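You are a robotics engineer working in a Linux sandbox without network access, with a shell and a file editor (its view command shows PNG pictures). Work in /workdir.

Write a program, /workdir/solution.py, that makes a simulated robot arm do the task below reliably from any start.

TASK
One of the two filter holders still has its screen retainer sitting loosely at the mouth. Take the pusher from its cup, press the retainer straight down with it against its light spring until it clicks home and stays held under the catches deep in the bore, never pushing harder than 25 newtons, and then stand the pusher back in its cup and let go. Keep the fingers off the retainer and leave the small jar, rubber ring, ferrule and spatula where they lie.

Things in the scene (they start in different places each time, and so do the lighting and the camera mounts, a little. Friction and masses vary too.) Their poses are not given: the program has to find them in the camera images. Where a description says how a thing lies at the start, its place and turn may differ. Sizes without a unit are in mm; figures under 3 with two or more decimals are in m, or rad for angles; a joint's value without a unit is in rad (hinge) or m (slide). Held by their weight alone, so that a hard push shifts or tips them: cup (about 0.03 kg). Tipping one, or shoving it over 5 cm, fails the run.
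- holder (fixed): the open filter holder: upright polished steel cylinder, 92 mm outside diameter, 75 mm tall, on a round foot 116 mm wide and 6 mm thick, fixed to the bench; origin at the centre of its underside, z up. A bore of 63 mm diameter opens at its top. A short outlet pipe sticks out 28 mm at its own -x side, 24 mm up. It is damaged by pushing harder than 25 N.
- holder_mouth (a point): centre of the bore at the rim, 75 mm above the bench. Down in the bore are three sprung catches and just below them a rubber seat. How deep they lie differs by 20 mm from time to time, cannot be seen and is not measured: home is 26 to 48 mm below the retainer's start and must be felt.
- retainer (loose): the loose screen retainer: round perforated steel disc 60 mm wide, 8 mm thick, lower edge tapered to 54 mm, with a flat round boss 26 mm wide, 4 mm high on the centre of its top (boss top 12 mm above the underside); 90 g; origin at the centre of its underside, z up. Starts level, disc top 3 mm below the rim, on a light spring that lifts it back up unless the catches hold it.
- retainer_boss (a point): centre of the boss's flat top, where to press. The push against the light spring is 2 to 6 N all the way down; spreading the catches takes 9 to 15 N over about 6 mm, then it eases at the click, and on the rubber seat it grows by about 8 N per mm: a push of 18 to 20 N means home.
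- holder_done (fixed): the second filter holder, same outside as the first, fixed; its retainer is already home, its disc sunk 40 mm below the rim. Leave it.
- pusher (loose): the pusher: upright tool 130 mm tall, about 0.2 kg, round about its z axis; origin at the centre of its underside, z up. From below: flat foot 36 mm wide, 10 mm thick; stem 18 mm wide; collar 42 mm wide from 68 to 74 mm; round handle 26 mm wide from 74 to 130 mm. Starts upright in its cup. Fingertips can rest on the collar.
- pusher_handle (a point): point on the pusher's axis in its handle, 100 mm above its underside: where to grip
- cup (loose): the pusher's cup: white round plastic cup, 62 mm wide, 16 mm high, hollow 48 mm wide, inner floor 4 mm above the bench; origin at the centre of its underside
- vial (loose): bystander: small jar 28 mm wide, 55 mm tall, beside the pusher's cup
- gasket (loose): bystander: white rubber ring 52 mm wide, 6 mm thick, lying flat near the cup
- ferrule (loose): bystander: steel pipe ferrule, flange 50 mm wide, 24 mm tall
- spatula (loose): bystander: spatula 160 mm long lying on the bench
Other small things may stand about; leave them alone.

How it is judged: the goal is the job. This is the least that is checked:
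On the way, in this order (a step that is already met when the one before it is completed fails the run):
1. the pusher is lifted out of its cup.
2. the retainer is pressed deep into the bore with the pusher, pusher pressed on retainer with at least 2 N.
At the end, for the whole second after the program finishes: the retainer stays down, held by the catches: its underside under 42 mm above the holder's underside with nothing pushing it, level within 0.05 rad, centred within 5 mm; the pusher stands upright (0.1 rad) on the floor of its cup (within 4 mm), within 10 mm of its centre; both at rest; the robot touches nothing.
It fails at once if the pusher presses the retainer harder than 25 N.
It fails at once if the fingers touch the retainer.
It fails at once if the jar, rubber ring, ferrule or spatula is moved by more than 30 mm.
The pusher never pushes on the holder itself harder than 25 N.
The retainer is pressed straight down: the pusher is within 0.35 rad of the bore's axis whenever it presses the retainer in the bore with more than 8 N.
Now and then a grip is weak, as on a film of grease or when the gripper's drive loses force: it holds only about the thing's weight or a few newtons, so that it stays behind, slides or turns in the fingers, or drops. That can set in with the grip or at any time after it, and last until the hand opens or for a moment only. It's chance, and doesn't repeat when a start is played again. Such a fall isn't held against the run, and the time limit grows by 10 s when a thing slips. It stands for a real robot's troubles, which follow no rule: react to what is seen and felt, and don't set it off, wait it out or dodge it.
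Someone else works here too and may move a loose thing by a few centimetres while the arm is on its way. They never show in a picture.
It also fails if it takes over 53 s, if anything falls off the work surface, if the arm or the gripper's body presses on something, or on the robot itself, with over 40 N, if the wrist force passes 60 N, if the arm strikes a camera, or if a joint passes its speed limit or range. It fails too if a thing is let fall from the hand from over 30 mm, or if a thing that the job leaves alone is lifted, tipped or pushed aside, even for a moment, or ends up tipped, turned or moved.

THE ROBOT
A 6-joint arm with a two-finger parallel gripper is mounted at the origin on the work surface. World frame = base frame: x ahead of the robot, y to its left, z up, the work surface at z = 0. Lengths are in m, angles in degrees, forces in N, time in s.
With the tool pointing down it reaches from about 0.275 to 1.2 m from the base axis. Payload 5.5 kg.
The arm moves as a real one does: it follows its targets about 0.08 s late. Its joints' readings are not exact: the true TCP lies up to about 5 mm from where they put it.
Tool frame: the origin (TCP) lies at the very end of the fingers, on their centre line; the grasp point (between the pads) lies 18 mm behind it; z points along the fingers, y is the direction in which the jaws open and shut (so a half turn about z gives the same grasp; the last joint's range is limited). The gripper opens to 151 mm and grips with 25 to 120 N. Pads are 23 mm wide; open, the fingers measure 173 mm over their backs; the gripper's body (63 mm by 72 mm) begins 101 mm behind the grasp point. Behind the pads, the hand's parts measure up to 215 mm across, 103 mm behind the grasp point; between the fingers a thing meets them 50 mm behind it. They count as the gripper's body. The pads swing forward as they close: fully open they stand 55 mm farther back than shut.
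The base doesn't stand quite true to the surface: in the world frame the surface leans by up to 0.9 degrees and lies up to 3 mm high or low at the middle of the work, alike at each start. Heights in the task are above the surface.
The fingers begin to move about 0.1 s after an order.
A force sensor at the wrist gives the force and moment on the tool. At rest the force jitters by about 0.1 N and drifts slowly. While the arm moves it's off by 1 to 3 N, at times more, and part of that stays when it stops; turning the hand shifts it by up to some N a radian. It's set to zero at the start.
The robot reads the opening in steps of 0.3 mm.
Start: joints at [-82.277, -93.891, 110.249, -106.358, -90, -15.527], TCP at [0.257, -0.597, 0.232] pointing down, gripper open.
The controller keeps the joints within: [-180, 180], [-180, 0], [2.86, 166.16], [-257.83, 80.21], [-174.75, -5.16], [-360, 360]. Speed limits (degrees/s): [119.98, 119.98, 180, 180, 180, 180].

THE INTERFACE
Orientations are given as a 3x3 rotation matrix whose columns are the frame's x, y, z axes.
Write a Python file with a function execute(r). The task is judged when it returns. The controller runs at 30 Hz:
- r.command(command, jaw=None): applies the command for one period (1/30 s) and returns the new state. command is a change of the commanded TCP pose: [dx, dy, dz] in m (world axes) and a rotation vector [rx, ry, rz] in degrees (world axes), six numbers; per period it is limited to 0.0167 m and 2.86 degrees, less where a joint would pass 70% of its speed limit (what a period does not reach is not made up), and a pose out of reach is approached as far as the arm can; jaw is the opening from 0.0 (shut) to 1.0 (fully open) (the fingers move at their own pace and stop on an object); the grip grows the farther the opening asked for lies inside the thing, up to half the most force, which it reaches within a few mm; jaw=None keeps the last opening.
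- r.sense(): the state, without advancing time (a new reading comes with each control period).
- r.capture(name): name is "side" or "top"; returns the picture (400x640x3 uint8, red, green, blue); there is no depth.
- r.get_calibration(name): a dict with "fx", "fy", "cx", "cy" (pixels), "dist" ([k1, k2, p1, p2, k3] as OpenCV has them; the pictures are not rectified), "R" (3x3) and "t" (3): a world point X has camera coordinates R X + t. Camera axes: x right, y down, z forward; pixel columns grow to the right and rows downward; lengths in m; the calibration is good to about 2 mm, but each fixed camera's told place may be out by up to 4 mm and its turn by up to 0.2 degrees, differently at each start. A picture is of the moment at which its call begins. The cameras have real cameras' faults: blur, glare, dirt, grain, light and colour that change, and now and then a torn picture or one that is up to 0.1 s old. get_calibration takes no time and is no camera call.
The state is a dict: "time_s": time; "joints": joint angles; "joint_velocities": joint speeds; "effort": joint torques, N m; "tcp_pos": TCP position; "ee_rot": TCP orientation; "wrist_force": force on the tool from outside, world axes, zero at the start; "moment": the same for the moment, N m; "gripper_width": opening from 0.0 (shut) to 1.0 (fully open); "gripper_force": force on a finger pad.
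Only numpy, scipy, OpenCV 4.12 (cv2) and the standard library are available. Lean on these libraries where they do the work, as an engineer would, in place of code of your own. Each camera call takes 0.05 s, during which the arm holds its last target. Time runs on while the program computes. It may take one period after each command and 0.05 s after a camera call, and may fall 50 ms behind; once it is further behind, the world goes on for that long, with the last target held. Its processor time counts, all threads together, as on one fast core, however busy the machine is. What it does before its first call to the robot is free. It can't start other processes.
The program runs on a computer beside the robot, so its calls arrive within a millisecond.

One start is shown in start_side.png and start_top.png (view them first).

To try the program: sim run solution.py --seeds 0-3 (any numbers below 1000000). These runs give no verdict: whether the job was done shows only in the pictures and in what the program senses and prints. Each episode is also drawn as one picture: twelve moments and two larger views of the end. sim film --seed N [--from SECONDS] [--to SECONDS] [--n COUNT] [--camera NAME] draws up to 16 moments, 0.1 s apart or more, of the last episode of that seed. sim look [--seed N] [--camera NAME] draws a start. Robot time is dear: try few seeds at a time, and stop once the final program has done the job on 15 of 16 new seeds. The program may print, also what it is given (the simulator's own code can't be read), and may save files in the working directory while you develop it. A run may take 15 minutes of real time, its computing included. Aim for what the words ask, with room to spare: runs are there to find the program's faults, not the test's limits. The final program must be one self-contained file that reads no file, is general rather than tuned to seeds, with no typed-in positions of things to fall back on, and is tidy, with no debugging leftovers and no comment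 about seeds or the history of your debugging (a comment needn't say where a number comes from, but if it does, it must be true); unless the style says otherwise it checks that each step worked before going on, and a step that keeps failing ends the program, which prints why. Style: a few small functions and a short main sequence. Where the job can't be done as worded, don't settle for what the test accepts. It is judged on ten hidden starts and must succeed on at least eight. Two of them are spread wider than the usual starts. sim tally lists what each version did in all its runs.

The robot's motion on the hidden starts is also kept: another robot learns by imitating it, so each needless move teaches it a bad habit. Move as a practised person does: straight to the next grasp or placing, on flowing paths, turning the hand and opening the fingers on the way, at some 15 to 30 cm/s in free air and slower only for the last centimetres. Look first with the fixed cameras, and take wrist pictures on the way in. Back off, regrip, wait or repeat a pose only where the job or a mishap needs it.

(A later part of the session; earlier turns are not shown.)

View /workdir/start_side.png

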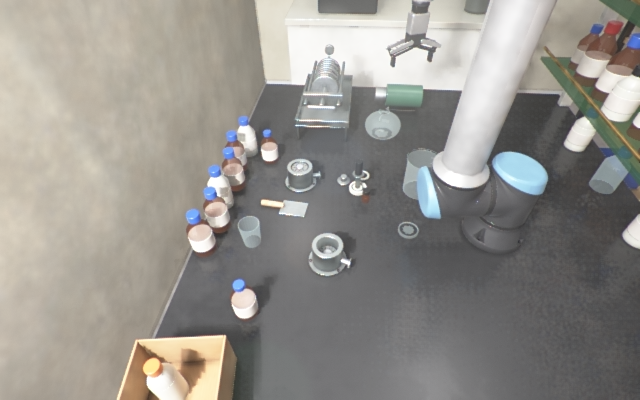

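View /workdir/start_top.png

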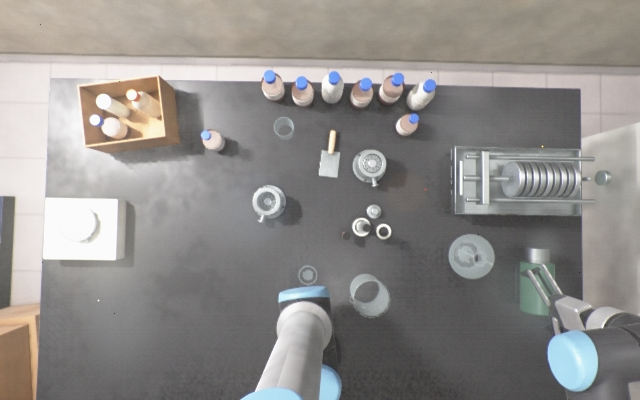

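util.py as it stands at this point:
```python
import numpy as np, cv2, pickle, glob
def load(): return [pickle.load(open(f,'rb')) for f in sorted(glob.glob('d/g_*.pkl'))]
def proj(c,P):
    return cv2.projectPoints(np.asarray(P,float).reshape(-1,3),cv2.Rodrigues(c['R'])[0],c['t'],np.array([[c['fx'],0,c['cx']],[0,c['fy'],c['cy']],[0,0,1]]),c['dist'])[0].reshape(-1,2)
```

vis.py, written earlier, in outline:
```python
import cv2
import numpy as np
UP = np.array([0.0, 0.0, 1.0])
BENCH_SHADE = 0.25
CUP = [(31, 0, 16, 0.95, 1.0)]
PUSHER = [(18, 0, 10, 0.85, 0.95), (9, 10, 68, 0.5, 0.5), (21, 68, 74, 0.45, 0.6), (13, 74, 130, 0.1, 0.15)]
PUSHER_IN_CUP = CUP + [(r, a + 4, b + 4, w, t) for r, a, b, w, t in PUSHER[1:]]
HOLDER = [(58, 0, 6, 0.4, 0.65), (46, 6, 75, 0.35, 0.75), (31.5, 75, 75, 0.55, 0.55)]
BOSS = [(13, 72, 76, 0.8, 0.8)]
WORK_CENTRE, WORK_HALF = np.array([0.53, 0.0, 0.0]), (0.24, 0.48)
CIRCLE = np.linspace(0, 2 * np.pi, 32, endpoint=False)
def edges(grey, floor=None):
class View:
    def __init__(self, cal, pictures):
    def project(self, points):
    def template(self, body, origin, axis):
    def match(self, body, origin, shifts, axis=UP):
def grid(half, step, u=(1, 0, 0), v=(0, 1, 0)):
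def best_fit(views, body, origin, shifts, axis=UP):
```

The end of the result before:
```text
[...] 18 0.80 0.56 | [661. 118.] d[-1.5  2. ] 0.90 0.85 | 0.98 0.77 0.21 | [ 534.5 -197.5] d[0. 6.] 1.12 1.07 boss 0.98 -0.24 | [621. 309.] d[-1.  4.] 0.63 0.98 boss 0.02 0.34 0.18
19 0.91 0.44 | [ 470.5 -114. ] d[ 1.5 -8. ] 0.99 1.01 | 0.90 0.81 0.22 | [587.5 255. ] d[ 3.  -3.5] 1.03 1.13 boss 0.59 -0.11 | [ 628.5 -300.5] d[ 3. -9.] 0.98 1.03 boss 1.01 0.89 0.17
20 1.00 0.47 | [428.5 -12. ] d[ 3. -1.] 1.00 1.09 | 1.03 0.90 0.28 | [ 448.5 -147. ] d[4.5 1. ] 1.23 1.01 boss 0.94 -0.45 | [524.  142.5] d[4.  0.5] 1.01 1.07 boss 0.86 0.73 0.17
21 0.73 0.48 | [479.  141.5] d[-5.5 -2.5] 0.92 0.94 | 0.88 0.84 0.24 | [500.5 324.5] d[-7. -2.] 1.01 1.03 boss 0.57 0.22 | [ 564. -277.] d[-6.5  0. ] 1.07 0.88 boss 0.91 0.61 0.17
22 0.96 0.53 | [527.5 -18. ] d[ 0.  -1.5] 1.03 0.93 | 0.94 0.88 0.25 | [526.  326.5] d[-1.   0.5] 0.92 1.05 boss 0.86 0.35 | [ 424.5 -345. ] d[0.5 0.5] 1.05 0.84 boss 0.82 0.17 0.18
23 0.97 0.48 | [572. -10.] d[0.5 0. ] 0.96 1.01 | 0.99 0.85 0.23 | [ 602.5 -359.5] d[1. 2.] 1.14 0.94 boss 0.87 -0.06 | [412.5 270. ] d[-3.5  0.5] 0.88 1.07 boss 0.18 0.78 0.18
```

```bash
cd /workdir; cat > t2.py <<'E'
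from util import *; from vis import *; import time
T=[];H=[]
for i,d in enumerate(load()):
    V=[View(d['cal'][n],d['im'][n][:2]) for n in('top','side')]
    c=[]
    for p,s in search(V,HOLDER):
        if all(np.linalg.norm(p-q)>.04 for q,_ in c): c.append((p,s))
    row=[];h=[]
    for p,s in c[:2]:
        hh=[]
        for v in V:
            q=best_fit([v],HOLDER,p,grid(.012,.0005))[0]; hh.append(q)
            m=v.project(q+[0,0,.075]+grid(.05,.00065,(0,1,0),(-1,0,0))).astype(np.float32)
            row.append(cv2.normalize(cv2.remap(v.grey,m,None,cv2.INTER_CUBIC),None,0,255,cv2.NORM_MINMAX))
        h.append(hh)
    H.append(h)
    T.append(cv2.putText(np.hstack(row),str(i),(2,15),0,.6,255,2))
pickle.dump(H,open('d/H.pk','wb'))
cv2.imwrite('pics/z.png',np.vstack([np.hstack(T[i:i+3]) for i in range(0,24,3)]))
E
python3 t2.py
```

View /workdir/pics/z.png

```text
[ WARN:0@2.416] global loadsave.cpp:1063 imwrite_ Unsupported depth image for selected encoder is fallbacked to CV_8U.
```

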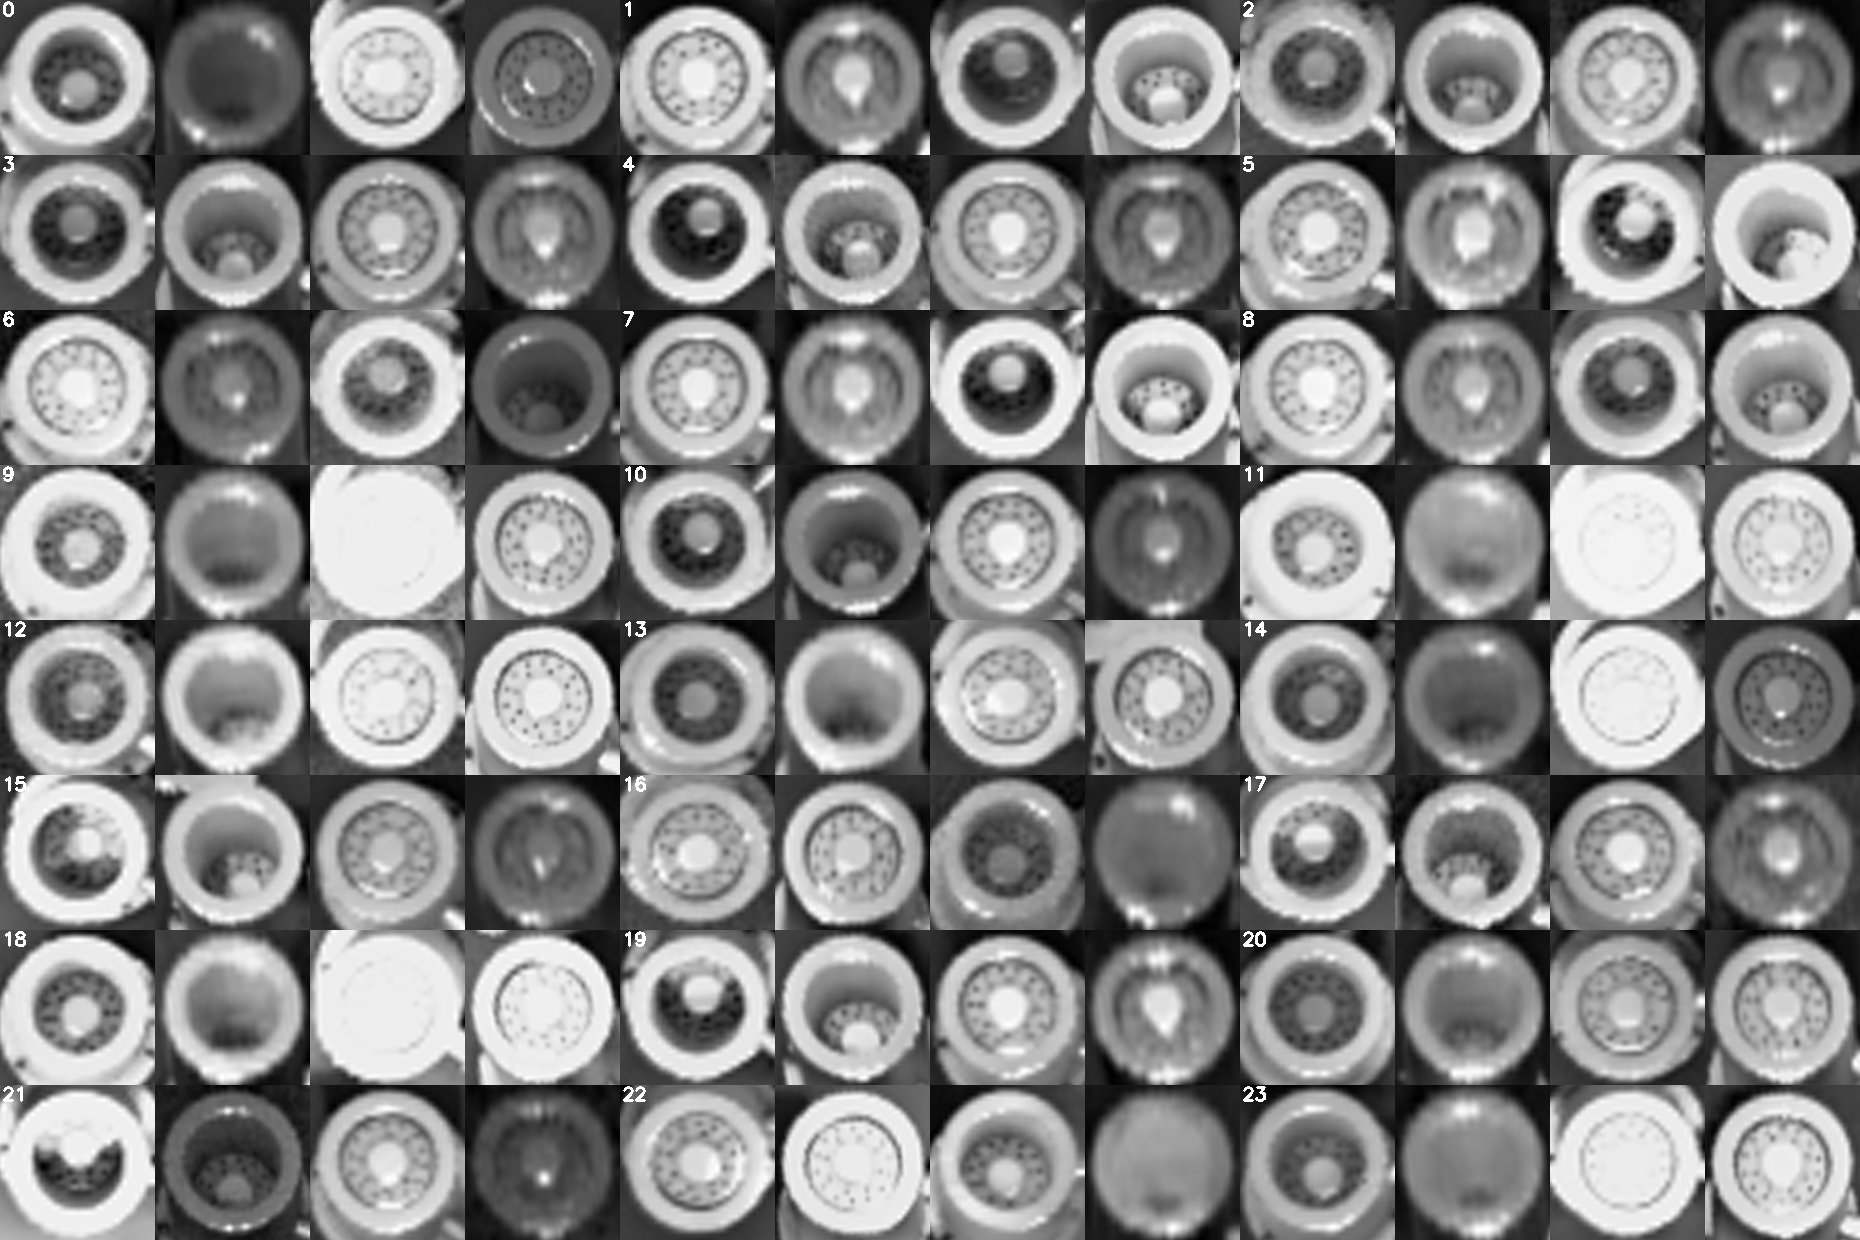

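```bash
cd /workdir; cat > t3.py <<'E'
from util import *; from vis import *
H=pickle.load(open('d/H.pk','rb'))
def sh(v,p,rs):
    P=p+[0,0,.075]+np.array(rs)[:,None,None]/1e3*np.c_[np.cos(CIRCLE),np.sin(CIRCLE),0*CIRCLE]
    return cv2.remap(v.grey,v.project(P).astype(np.float32),None,1)
for i,d in enumerate(load()):
    V=[View(d['cal'][n],d['im'][n][:2]) for n in('top','side')]
    o=[]
    for h in H[i]:
        o.append([np.percentile(sh(V[0],h[0],(17,20,23)),30)/np.median(sh(V[0],h[0],(37,40))), np.median(sh(V[1],h[1],(3,6,9)))/np.median(sh(V[1],h[1],(37,40)))])
    o.sort(key=sum);print(i,np.round(o,2).ravel())
E
python3 t3.py
cat vis.py > e1.py; cat >> e1.py <<'E'
import pickle,time
from scipy.spatial.transform import Rotation as Rot
def sh(v,p,rs):
    P=p+[0,0,.075]+np.array(rs)[:,None,None]/1e3*np.c_[np.cos(CIRCLE),np.sin(CIRCLE),0*CIRCLE]
    return cv2.remap(v.grey,v.project(P).astype(np.float32),None,1)
def execute(r):
    L=[];I=[];cal={n:r.get_calibration(n) for n in('top','side')}
    V=[View(cal[n],[r.capture(n) for _ in range(2)]) for n in('top','side')]
    def fine(body,p):
        f=[best_fit([v],body,p,grid(.012,.0005))[0] for v in V]
        return f[0]*[.5,.7,0]+f[1]*[.5,.3,0],f
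    cup,fc=fine(PUSHER_IN_CUP,search(V,PUSHER_IN_CUP)[0][0])
    c=[]
    for p,s in search(V,HOLDER):
        if all(np.linalg.norm(p-q)>.04 for q in c): c.append(p)
    hs=[fine(HOLDER,p) for p in c[:2]]
    hol=max(hs,key=lambda h:np.percentile(sh(V[0],h[1][0],(17,20,23)),30)/np.median(sh(V[0],h[1][0],(37,40))))[0]
    s=r.sense(); S={'p':s['tcp_pos'].copy(),'tag':''}
    def step(p,rv=(0,0,0),jaw=None):
        s=r.command(np.r_[p-S['p'],rv],jaw); S['p']=p.copy(); L.append(dict(s,cmd=p.copy(),tag=S['tag'])); return s
    def go(p,T,rv=np.zeros(3),jaw=None):
        p0=S['p'].copy(); n=int(T*30); u=np.linspace(0,1,n+1); u=u**3*(10-15*u+6*u*u)
        for k in range(n): step(p0+(p-p0)*u[k+1],rv*(u[k+1]-u[k]),jaw)
    def snap(t): I.append((t,r.sense(),r.capture('side'),r.capture('top')))
    Rd=np.array([[0,-1,0],[-1,0,0],[0,0,-1.]])
    S['tag']='app';go(cup+UP*.18,3,np.degrees(Rot.from_matrix(Rd@s['ee_rot'].T).as_rotvec()),.45); snap('hover')
    sh_=best_fit([View(cal['side'],[I[-1][2]])],PUSHER_IN_CUP,fc[1],grid(.06,.001))
    print('moved',sh_[0]-fc[1],sh_[1]); cup=cup+sh_[0]-fc[1]
    S['tag']='down';go(cup+UP*.088,1.2); snap('low')
    S['tag']='close';go(S['p'],1.2,jaw=0.1); snap('grip')
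    S['tag']='lift';go(cup+UP*.185,1.); snap('lift')
    S['tag']='carry';go(hol+UP*.18,1.6); snap('over')
    S['tag']='near';go(hol+UP*.172,.5); f0=np.mean([l['wrist_force'][2] for l in L[-5:]])
    S['tag']='press'; f=0
    while f<18.5 and S['p'][2]>.085:
        f=step(S['p']-UP*min(.012,max(.0008,.0006*(20-f)))/30)['wrist_force'][2]-f0
    S['tag']='hold';go(S['p'],.3); snap('home')
    S['tag']='up';go(hol+UP*.185,2.); snap('out')
    S['tag']='back';go(cup+UP*.185,1.6); snap('back')
    S['tag']='put';go(cup+UP*.098,1.); f0=L[-1]['wrist_force'][2]; f=0
    while f<3 and S['p'][2]>.07: f=step(S['p']-UP*.01/30)['wrist_force'][2]-f0
    S['tag']='open';go(S['p'],.6,jaw=.4); go(cup+UP*.18,1.); snap('end')
    print(cup,hol)
    pickle.dump(dict(L=L,I=I,cal=cal,cup=cup,hol=hol,fc=fc),open('d/e_%d.pkl'%time.time_ns(),'wb'))
E
sim run e1.py --seeds 0-3
```

```text
0 [0.52 0.75 0.92 1.04]
1 [0.62 0.8  0.9  1.33]
2 [0.46 0.62 0.87 1.16]
3 [0.41 0.64 0.86 1.22]
4 [0.45 0.74 0.87 1.27]
5 [0.59 0.64 0.88 1.2 ]
6 [0.5  0.53 0.9  1.16]
7 [0.42 0.85 0.86 1.23]
8 [0.47 0.74 0.89 1.18]
9 [0.63 0.82 1.   1.06]
10 [0.47 0.68 0.86 1.26]
11 [0.83 0.92 0.99 1.02]
12 [0.55 0.7  0.95 1.03]
13 [0.45 0.64 0.83 1.16]
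14 [0.52 0.76 0.99 1.16]
15 [0.55 0.61 0.84 1.01]
16 [0.5  0.92 0.86 1.01]
17 [0.48 0.57 0.85 1.35]
18 [0.62 0.79 1.   1.  ]
19 [0.51 0.7  0.88 1.34]
20 [0.51 0.76 0.87 1.05]
21 [0.53 0.73 0.85 1.13]
22 [0.66 1.05 0.81 1.01]
23 [0.55 0.96 0.99 1.03]
seed 0: ran (23.41 s, 0.17 s of it while the program computed)
  peaks (forces smoothed over 0.04 s; joint_speed as a share of its limit): {'wrist_N': 17.38, 'joint_speed': 0.34}
  printed:
    moved [0.00000000e+00 5.55111512e-17 0.00000000e+00] 0.9602229595184326
    [ 0.58625 -0.06865  0.     ] [ 0.486   -0.19175  0.     ]
seed 1: ran (24.21 s, 0.17 s of it while the program computed)
  peaks (forces smoothed over 0.04 s; joint_speed as a share of its limit): {'wrist_N': 17.32, 'joint_speed': 0.44}
  printed:
    moved [0.00000000e+00 5.55111512e-17 0.00000000e+00] 0.6757121086120605
    [0.6175 0.0652 0.    ] [0.5385  0.31785 0.     ]
seed 2: ran (27.93 s, 0.17 s of it while the program computed)
  peaks (forces smoothed over 0.04 s; joint_speed as a share of its limit): {'wrist_N': 16.83, 'joint_speed': 0.44}
  printed:
    moved [0.00000000e+00 5.55111512e-17 0.00000000e+00] 0.878497838973999
    [ 0.6245 -0.0306  0.    ] [ 0.3945  -0.37145  0.     ]
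seed 3: ran (23.33 s, 0.17 s of it while the program computed)
  peaks (forces smoothed over 0.04 s; joint_speed as a share of its limit): {'wrist_N': 16.7, 'joint_speed': 0.41}
  printed:
    moved [0.00000000e+00 5.55111512e-17 0.00000000e+00] 0.611886739730835
    [0.64825 0.0187  0.     ] [ 0.566   -0.16245  0.     ]
seed 0 drawn, picture: /workdir/pics/film_28_0.png
seed 1 drawn, picture: /workdir/pics/film_28_1.png
seed 2 drawn, picture: /workdir/pics/film_28_2.png
seed 3 drawn, picture: /workdir/pics/film_28_3.png
4 run
```

```bash
cd /workdir; python3 -c "import matplotlib; print('mpl')"; cat > pl.py <<'E'
import pickle,glob,sys,numpy as np
import matplotlib; matplotlib.use('Agg'); import matplotlib.pyplot as P
F=sorted(glob.glob('d/e_*.pkl'))[-int(sys.argv[1]):]
f,a=P.subplots(len(F),3,figsize=(20,3.2*len(F)),squeeze=False)
for k,n in enumerate(F):
    d=pickle.load(open(n,'rb'));L=d['L'];g=lambda k:np.array([l[k] for l in L])
    t=g('time_s');a[k,0].plot(t,g('wrist_force'));a[k,0].plot(t,g('tcp_pos')[:,2]*50,'k');a[k,0].grid()
    m=np.isin(g('tag'),['near','press','hold','up']);a[k,1].plot(g('tcp_pos')[m,2]*1e3,g('wrist_force')[m],'.-',ms=2);a[k,1].grid()
    a[k,2].plot(t,g('gripper_force'));a[k,2].plot(t,g('gripper_width')*151);a[k,2].plot(t,g('moment')*50);a[k,2].set_ylim(-20,80);a[k,2].grid()
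P.tight_layout();P.savefig('pics/p.png',dpi=90)
E
python3 pl.py 4
```

View /workdir/pics/film_28_0.png

View /workdir/pics/p.png

```text
Traceback (most recent call last):
  File "<string>", line 1, in <module>
    import matplotlib; print('mpl')
    ^^^^^^^^^^^^^^^^^
ModuleNotFoundError: No module named 'matplotlib'
Traceback (most recent call last):
  File "/workdir/pl.py", line 2, in <module>
    import matplotlib; matplotlib.use('Agg'); import matplotlib.pyplot as P
    ^^^^^^^^^^^^^^^^^
ModuleNotFoundError: No module named 'matplotlib'
```

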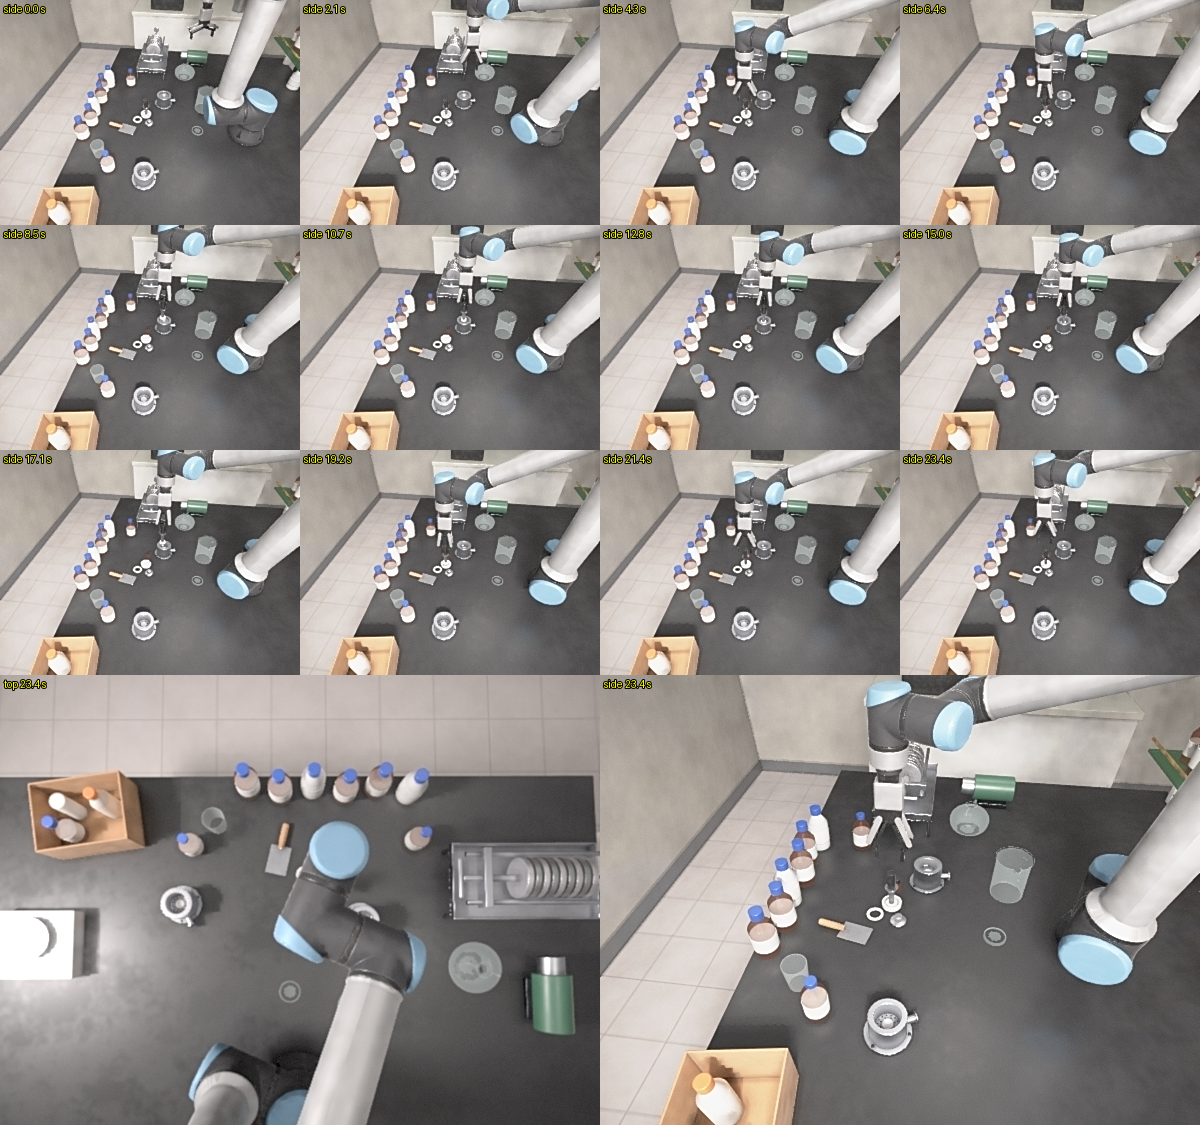

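```text
The path /workdir/pics/p.png does not exist. Please provide a valid path.
```

```bash
cd /workdir; cat > pl.py <<'E'
import pickle,glob,sys,numpy as np,cv2
C=[(0,0,255),(0,160,0),(255,0,0),(0,0,0),(200,0,200),(0,160,200)]
def plot(x,Y,yl,xs,ys,W=660,H=300):
    im=np.full((H,W,3),255,np.uint8);x0,x1=x.min(),x.max()
    X=lambda v:(v-x0)/(x1-x0)*(W-1);Z=lambda v:(yl[1]-v)/(yl[1]-yl[0])*(H-1)
    for v in np.arange(np.ceil(x0/xs)*xs,x1,xs): cv2.line(im,(int(X(v)),0),(int(X(v)),H),(220,)*3);cv2.putText(im,'%g'%v,(int(X(v)),H-3),0,.35,0)
    for v in np.arange(yl[0],yl[1],ys): cv2.line(im,(0,int(Z(v))),(W,int(Z(v))),(220,)*3);cv2.putText(im,'%g'%v,(0,int(Z(v))),0,.35,0)
    for y,c in zip(Y,C): cv2.polylines(im,[np.c_[X(x),Z(y)].astype(np.int32)],False,c,1,16)
    return im
if __name__=='__main__':
  F=sorted(glob.glob('d/e_*.pkl'))[-int(sys.argv[1]):] if sys.argv[1].isdigit() else sys.argv[1:];R=[]
  for k,n in enumerate(F):
    d=pickle.load(open(n,'rb'));L=d['L'];g=lambda k:np.array([l[k] for l in L])
    t=g('time_s');f=g('wrist_force');z=g('tcp_pos')[:,2];m=np.isin(g('tag'),['near','press','hold','up'])
    if m.sum()<2: m[:]=True
    R.append(np.hstack([plot(t,[*f.T,z*100],(-10,25),2,5),plot(z[m]*1e3,f[m].T,(-10,25),10,5),plot(t,[*(g('moment').T*50),g('gripper_force'),g('gripper_width')*151],(-30,80),2,10)]))
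  cv2.imwrite('pics/p.png',np.vstack(R))
E
python3 pl.py 4; python3 -c "
import pickle,glob;from util import *
R=[]
for n in sorted(glob.glob('d/e_*.pkl'))[-4:]:
  d=pickle.load(open(n,'rb'));row=[]
  for t,s,a,b in d['I']:
    c=proj(d['cal']['side'],s['tcp_pos']-[0,0,.05])[0]
    row.append(cv2.resize(cv2.getRectSubPix(a,(55,90),tuple(c)),None,fx=4,fy=4,interpolation=cv2.INTER_CUBIC))
  R.append(np.hstack(row))
cv2.imwrite('pics/z.png',np.vstack(R)[...,::-1])"
```

View /workdir/pics/p.png

View /workdir/pics/z.png

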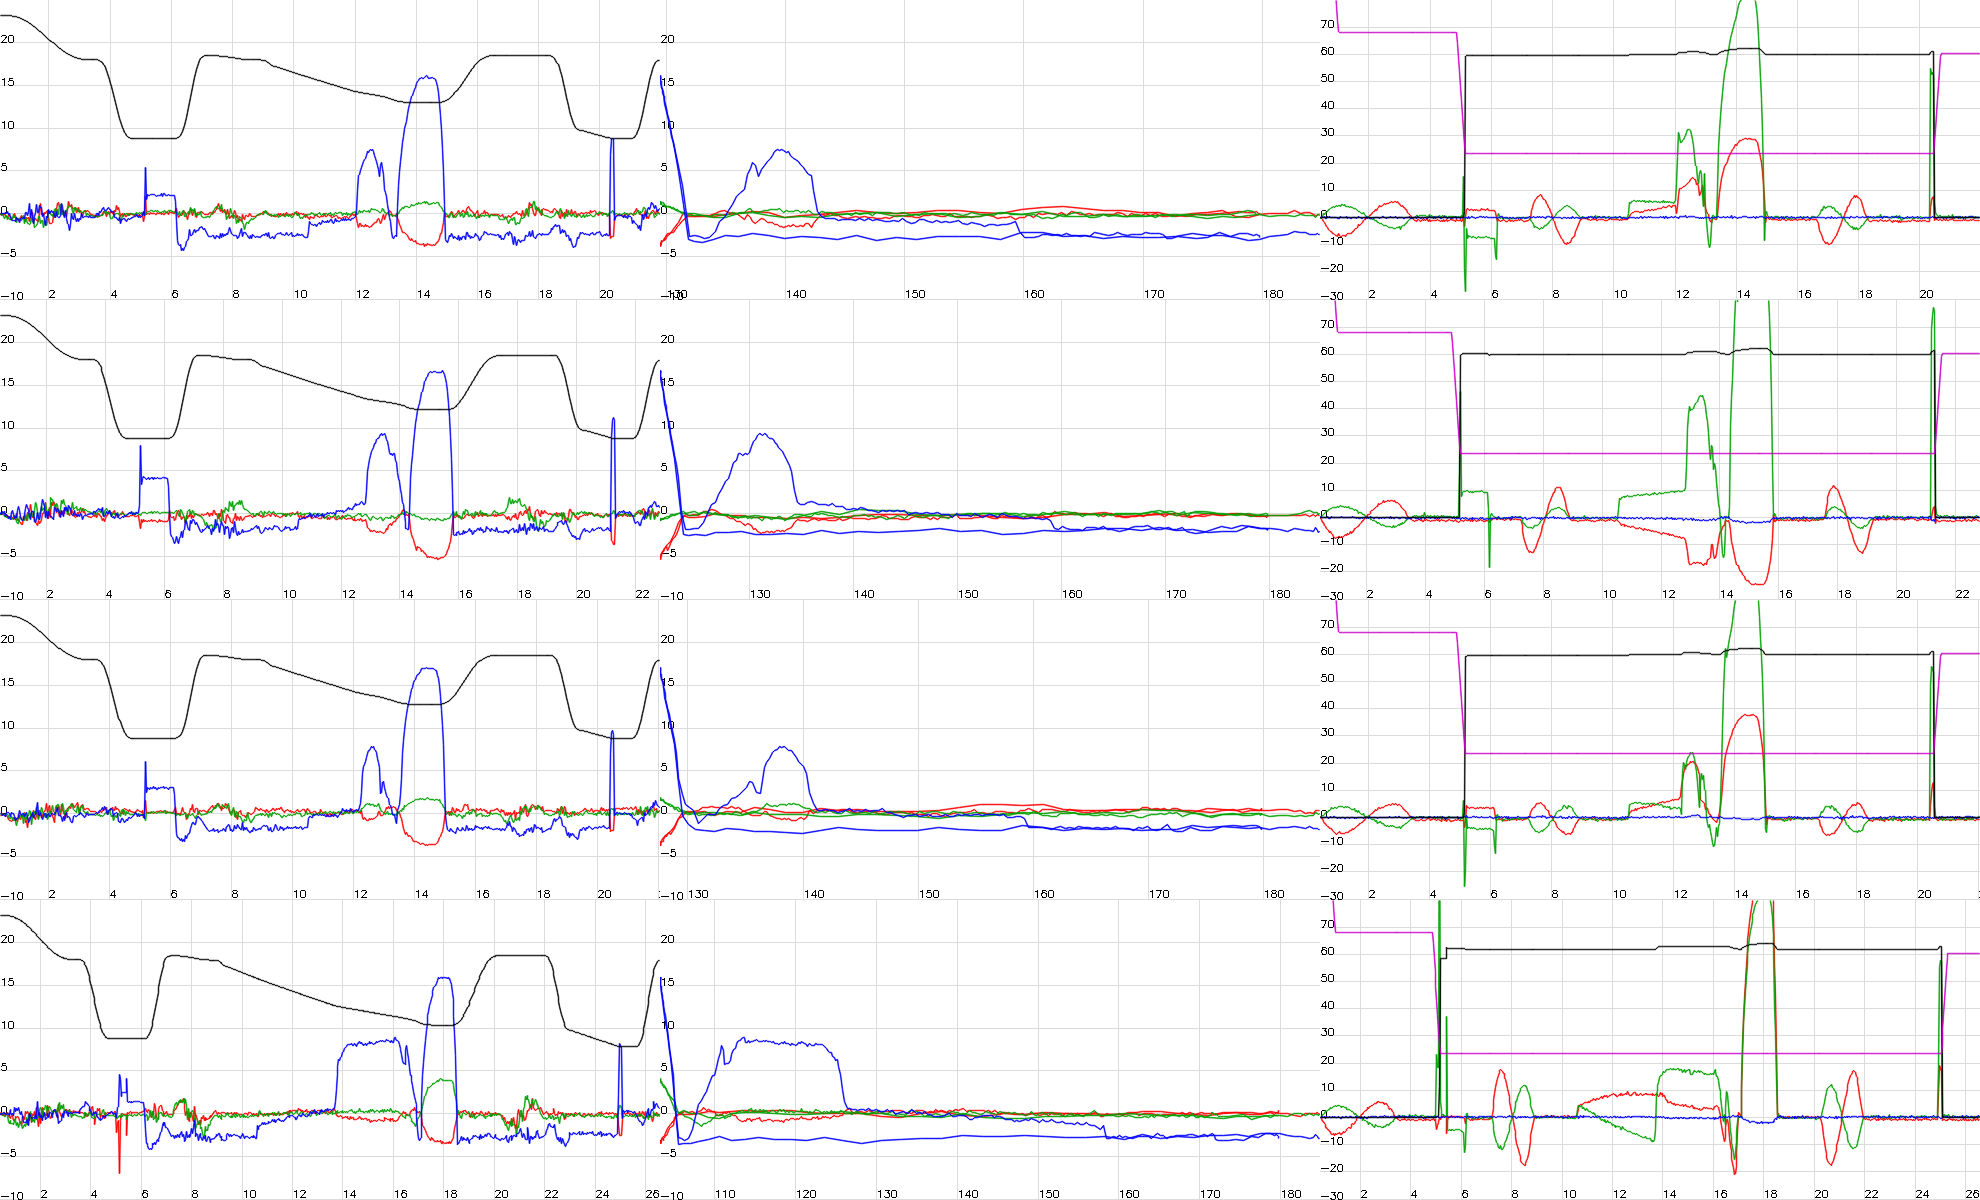

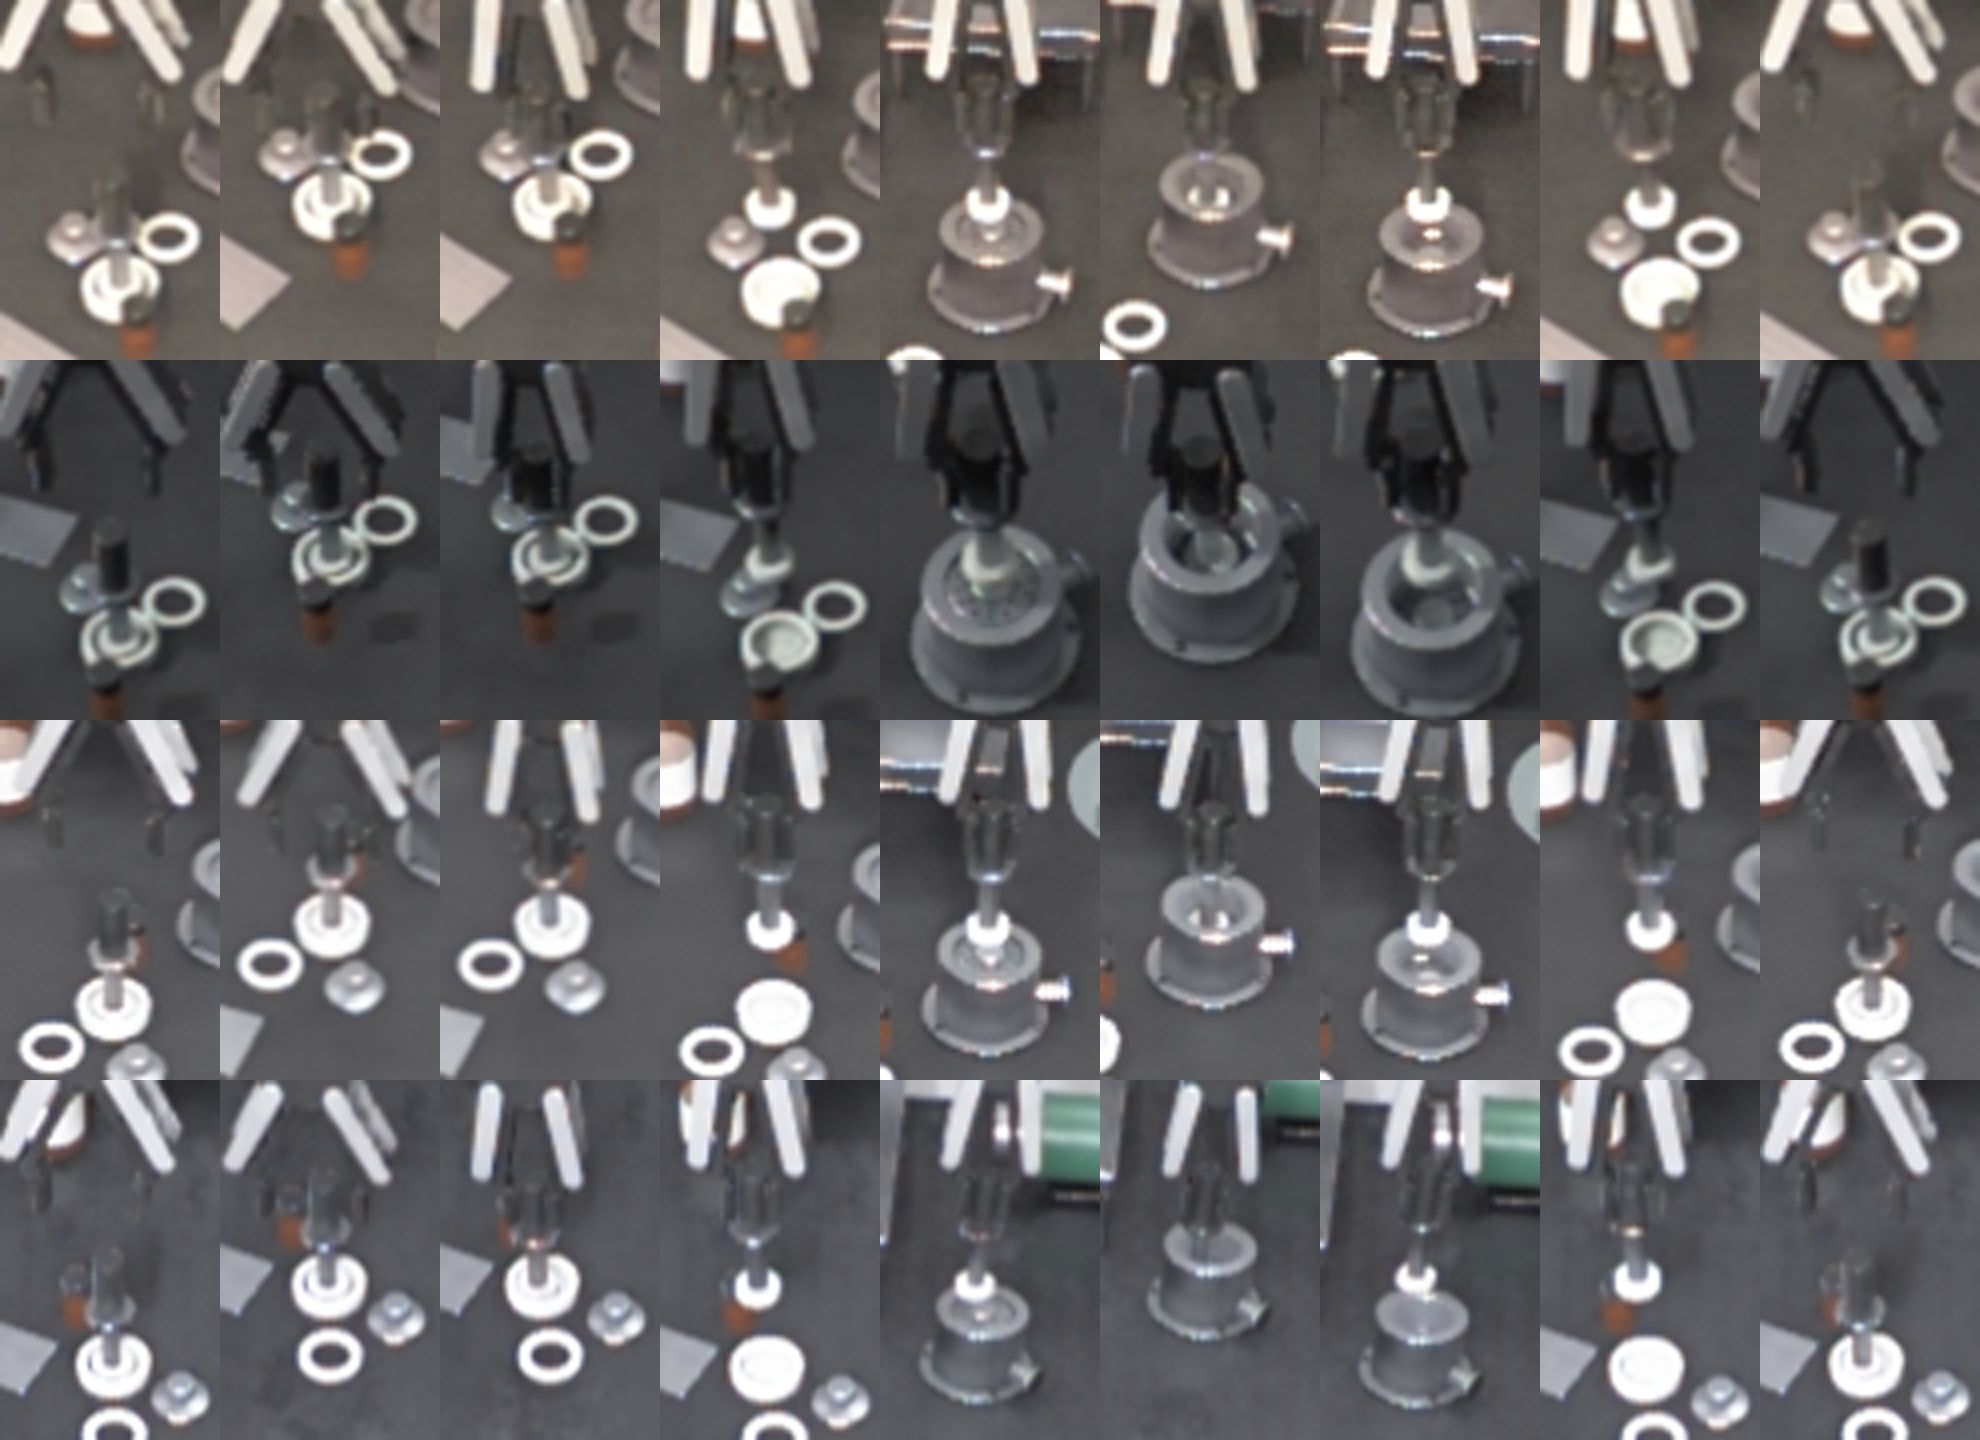

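```bash
cd /workdir; cat > t4.py <<'E'
from util import *; from vis import *
np.set_printoptions(precision=1,suppress=True)
for n in sorted(glob.glob('d/e_*.pkl'))[-4:]:
  d=pickle.load(open(n,'rb')); off=d['fc'][1]-d['cup'];print(off*1e3)
  for t,s,a,b in d['I']:
    v=View(d['cal']['side'],[a]);o=t.ljust(6)
    if t in('lift','over','out','back'):
      e=s['tcp_pos']+off-UP*.084
      for B in (PUSHER[:2],PUSHER[:3],PUSHER):
        p,sc=best_fit([v],B,e,grid(.04,.001,(1,0,0),UP));o+=' %s %.2f'%((p-e)*1e3,sc)
    if t not in('over','home'):
      p,sc=best_fit([v],CUP if t in('lift','out','back') else PUSHER_IN_CUP,d['fc'][1],grid(.06,.001));o+=' cup %s %.2f'%((p-d['fc'][1])*1e3,sc)
    print(o)
E
python3 t4.py
```

```text
[-0.3 -0.7  0. ]
hover  cup [0. 0. 0.] 0.61
low    cup [0. 0. 0.] 0.59
grip   cup [2. 0. 0.] 0.56
lift   [2. 0. 0.] 1.02 [ 2.  0. -1.] 0.93 [2. 0. 1.] 0.91 cup [1. 1. 0.] 0.87
over   [2. 0. 2.] 1.02 [2. 0. 1.] 0.86 [3. 0. 3.] 0.83
home  
out    [2. 0. 3.] 0.93 [2. 0. 2.] 0.82 [3. 0. 2.] 0.84 cup [1. 1. 0.] 0.88
back   [2. 0. 0.] 0.94 [2. 0. 0.] 0.83 [2. 0. 1.] 0.90 cup [1. 1. 0.] 0.87
end    cup [1. 0. 0.] 0.63
[ 1.5 -7.7  0. ]
hover  cup [0. 0. 0.] 0.68
low    cup [0. 0. 0.] 0.65
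grip   cup [3. 1. 0.] 0.50
lift   [ 2.  0. -2.] 0.70 [ 3.  0. -4.] 0.57 [ 4.  0. -3.] 0.62 cup [2. 0. 0.] 0.80
over   [ 0.  0. -3.] 0.56 [ 25.   0. -38.] 0.41 [ 4.  0. -4.] 0.41
home  
out    [ 0.  0. -2.] 0.64 [-40.   0.  -2.] 0.37 [ 5.  0. -4.] 0.41 cup [-57.  24.   0.] 0.44
back   [ 2.  0. -2.] 0.69 [ 2.  0. -4.] 0.55 [ 5.  0. -3.] 0.60 cup [2. 0. 0.] 0.80
end    cup [2. 0. 0.] 0.68
[-1.7 -0.4  0. ]
hover  cup [0. 0. 0.] 0.96
low    cup [0. 0. 0.] 0.95
grip   cup [1. 0. 0.] 0.89
lift   [ 2.  0. -3.] 1.13 [ 2.  0. -4.] 0.91 [ 2.  0. -2.] 0.89 cup [ 0. -3.  0.] 1.04
over   [ 2.  0. -2.] 1.06 [ 2.  0. -4.] 0.91 [ 3.  0. -2.] 0.95
home  
out    [ 2.  0. -1.] 1.01 [ 2.  0. -2.] 0.90 [ 3.  0. -1.] 0.94 cup [ 0. -2.  0.] 1.03
back   [ 2.  0. -3.] 1.09 [ 2.  0. -5.] 0.92 [ 2.  0. -3.] 0.93 cup [ 0. -3.  0.] 1.04
end    cup [ 1. -1.  0.] 0.98
[2.  2.1 0. ]
hover  cup [0. 0. 0.] 0.88
low    cup [0. 0. 0.] 0.87
grip   cup [7. 1. 0.] 0.85
lift   [ 9.  0. -2.] 1.06 [ 9.  0. -3.] 0.90 [ 9.  0. -1.] 0.84 cup [ 6. -1.  0.] 1.09
over   [9. 0. 0.] 0.98 [10.  0. -2.] 0.86 [10.  0.  0.] 0.92
home  
out    [10.  0.  8.] 1.01 [10.  0.  7.] 0.70 [10.  0.  9.] 0.79 cup [6. 0. 0.] 1.08
back   [9. 0. 6.] 1.06 [8. 0. 5.] 0.73 [9. 0. 6.] 0.73 cup [ 6. -1.  0.] 1.09
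end    cup [7. 1. 0.] 0.92
```

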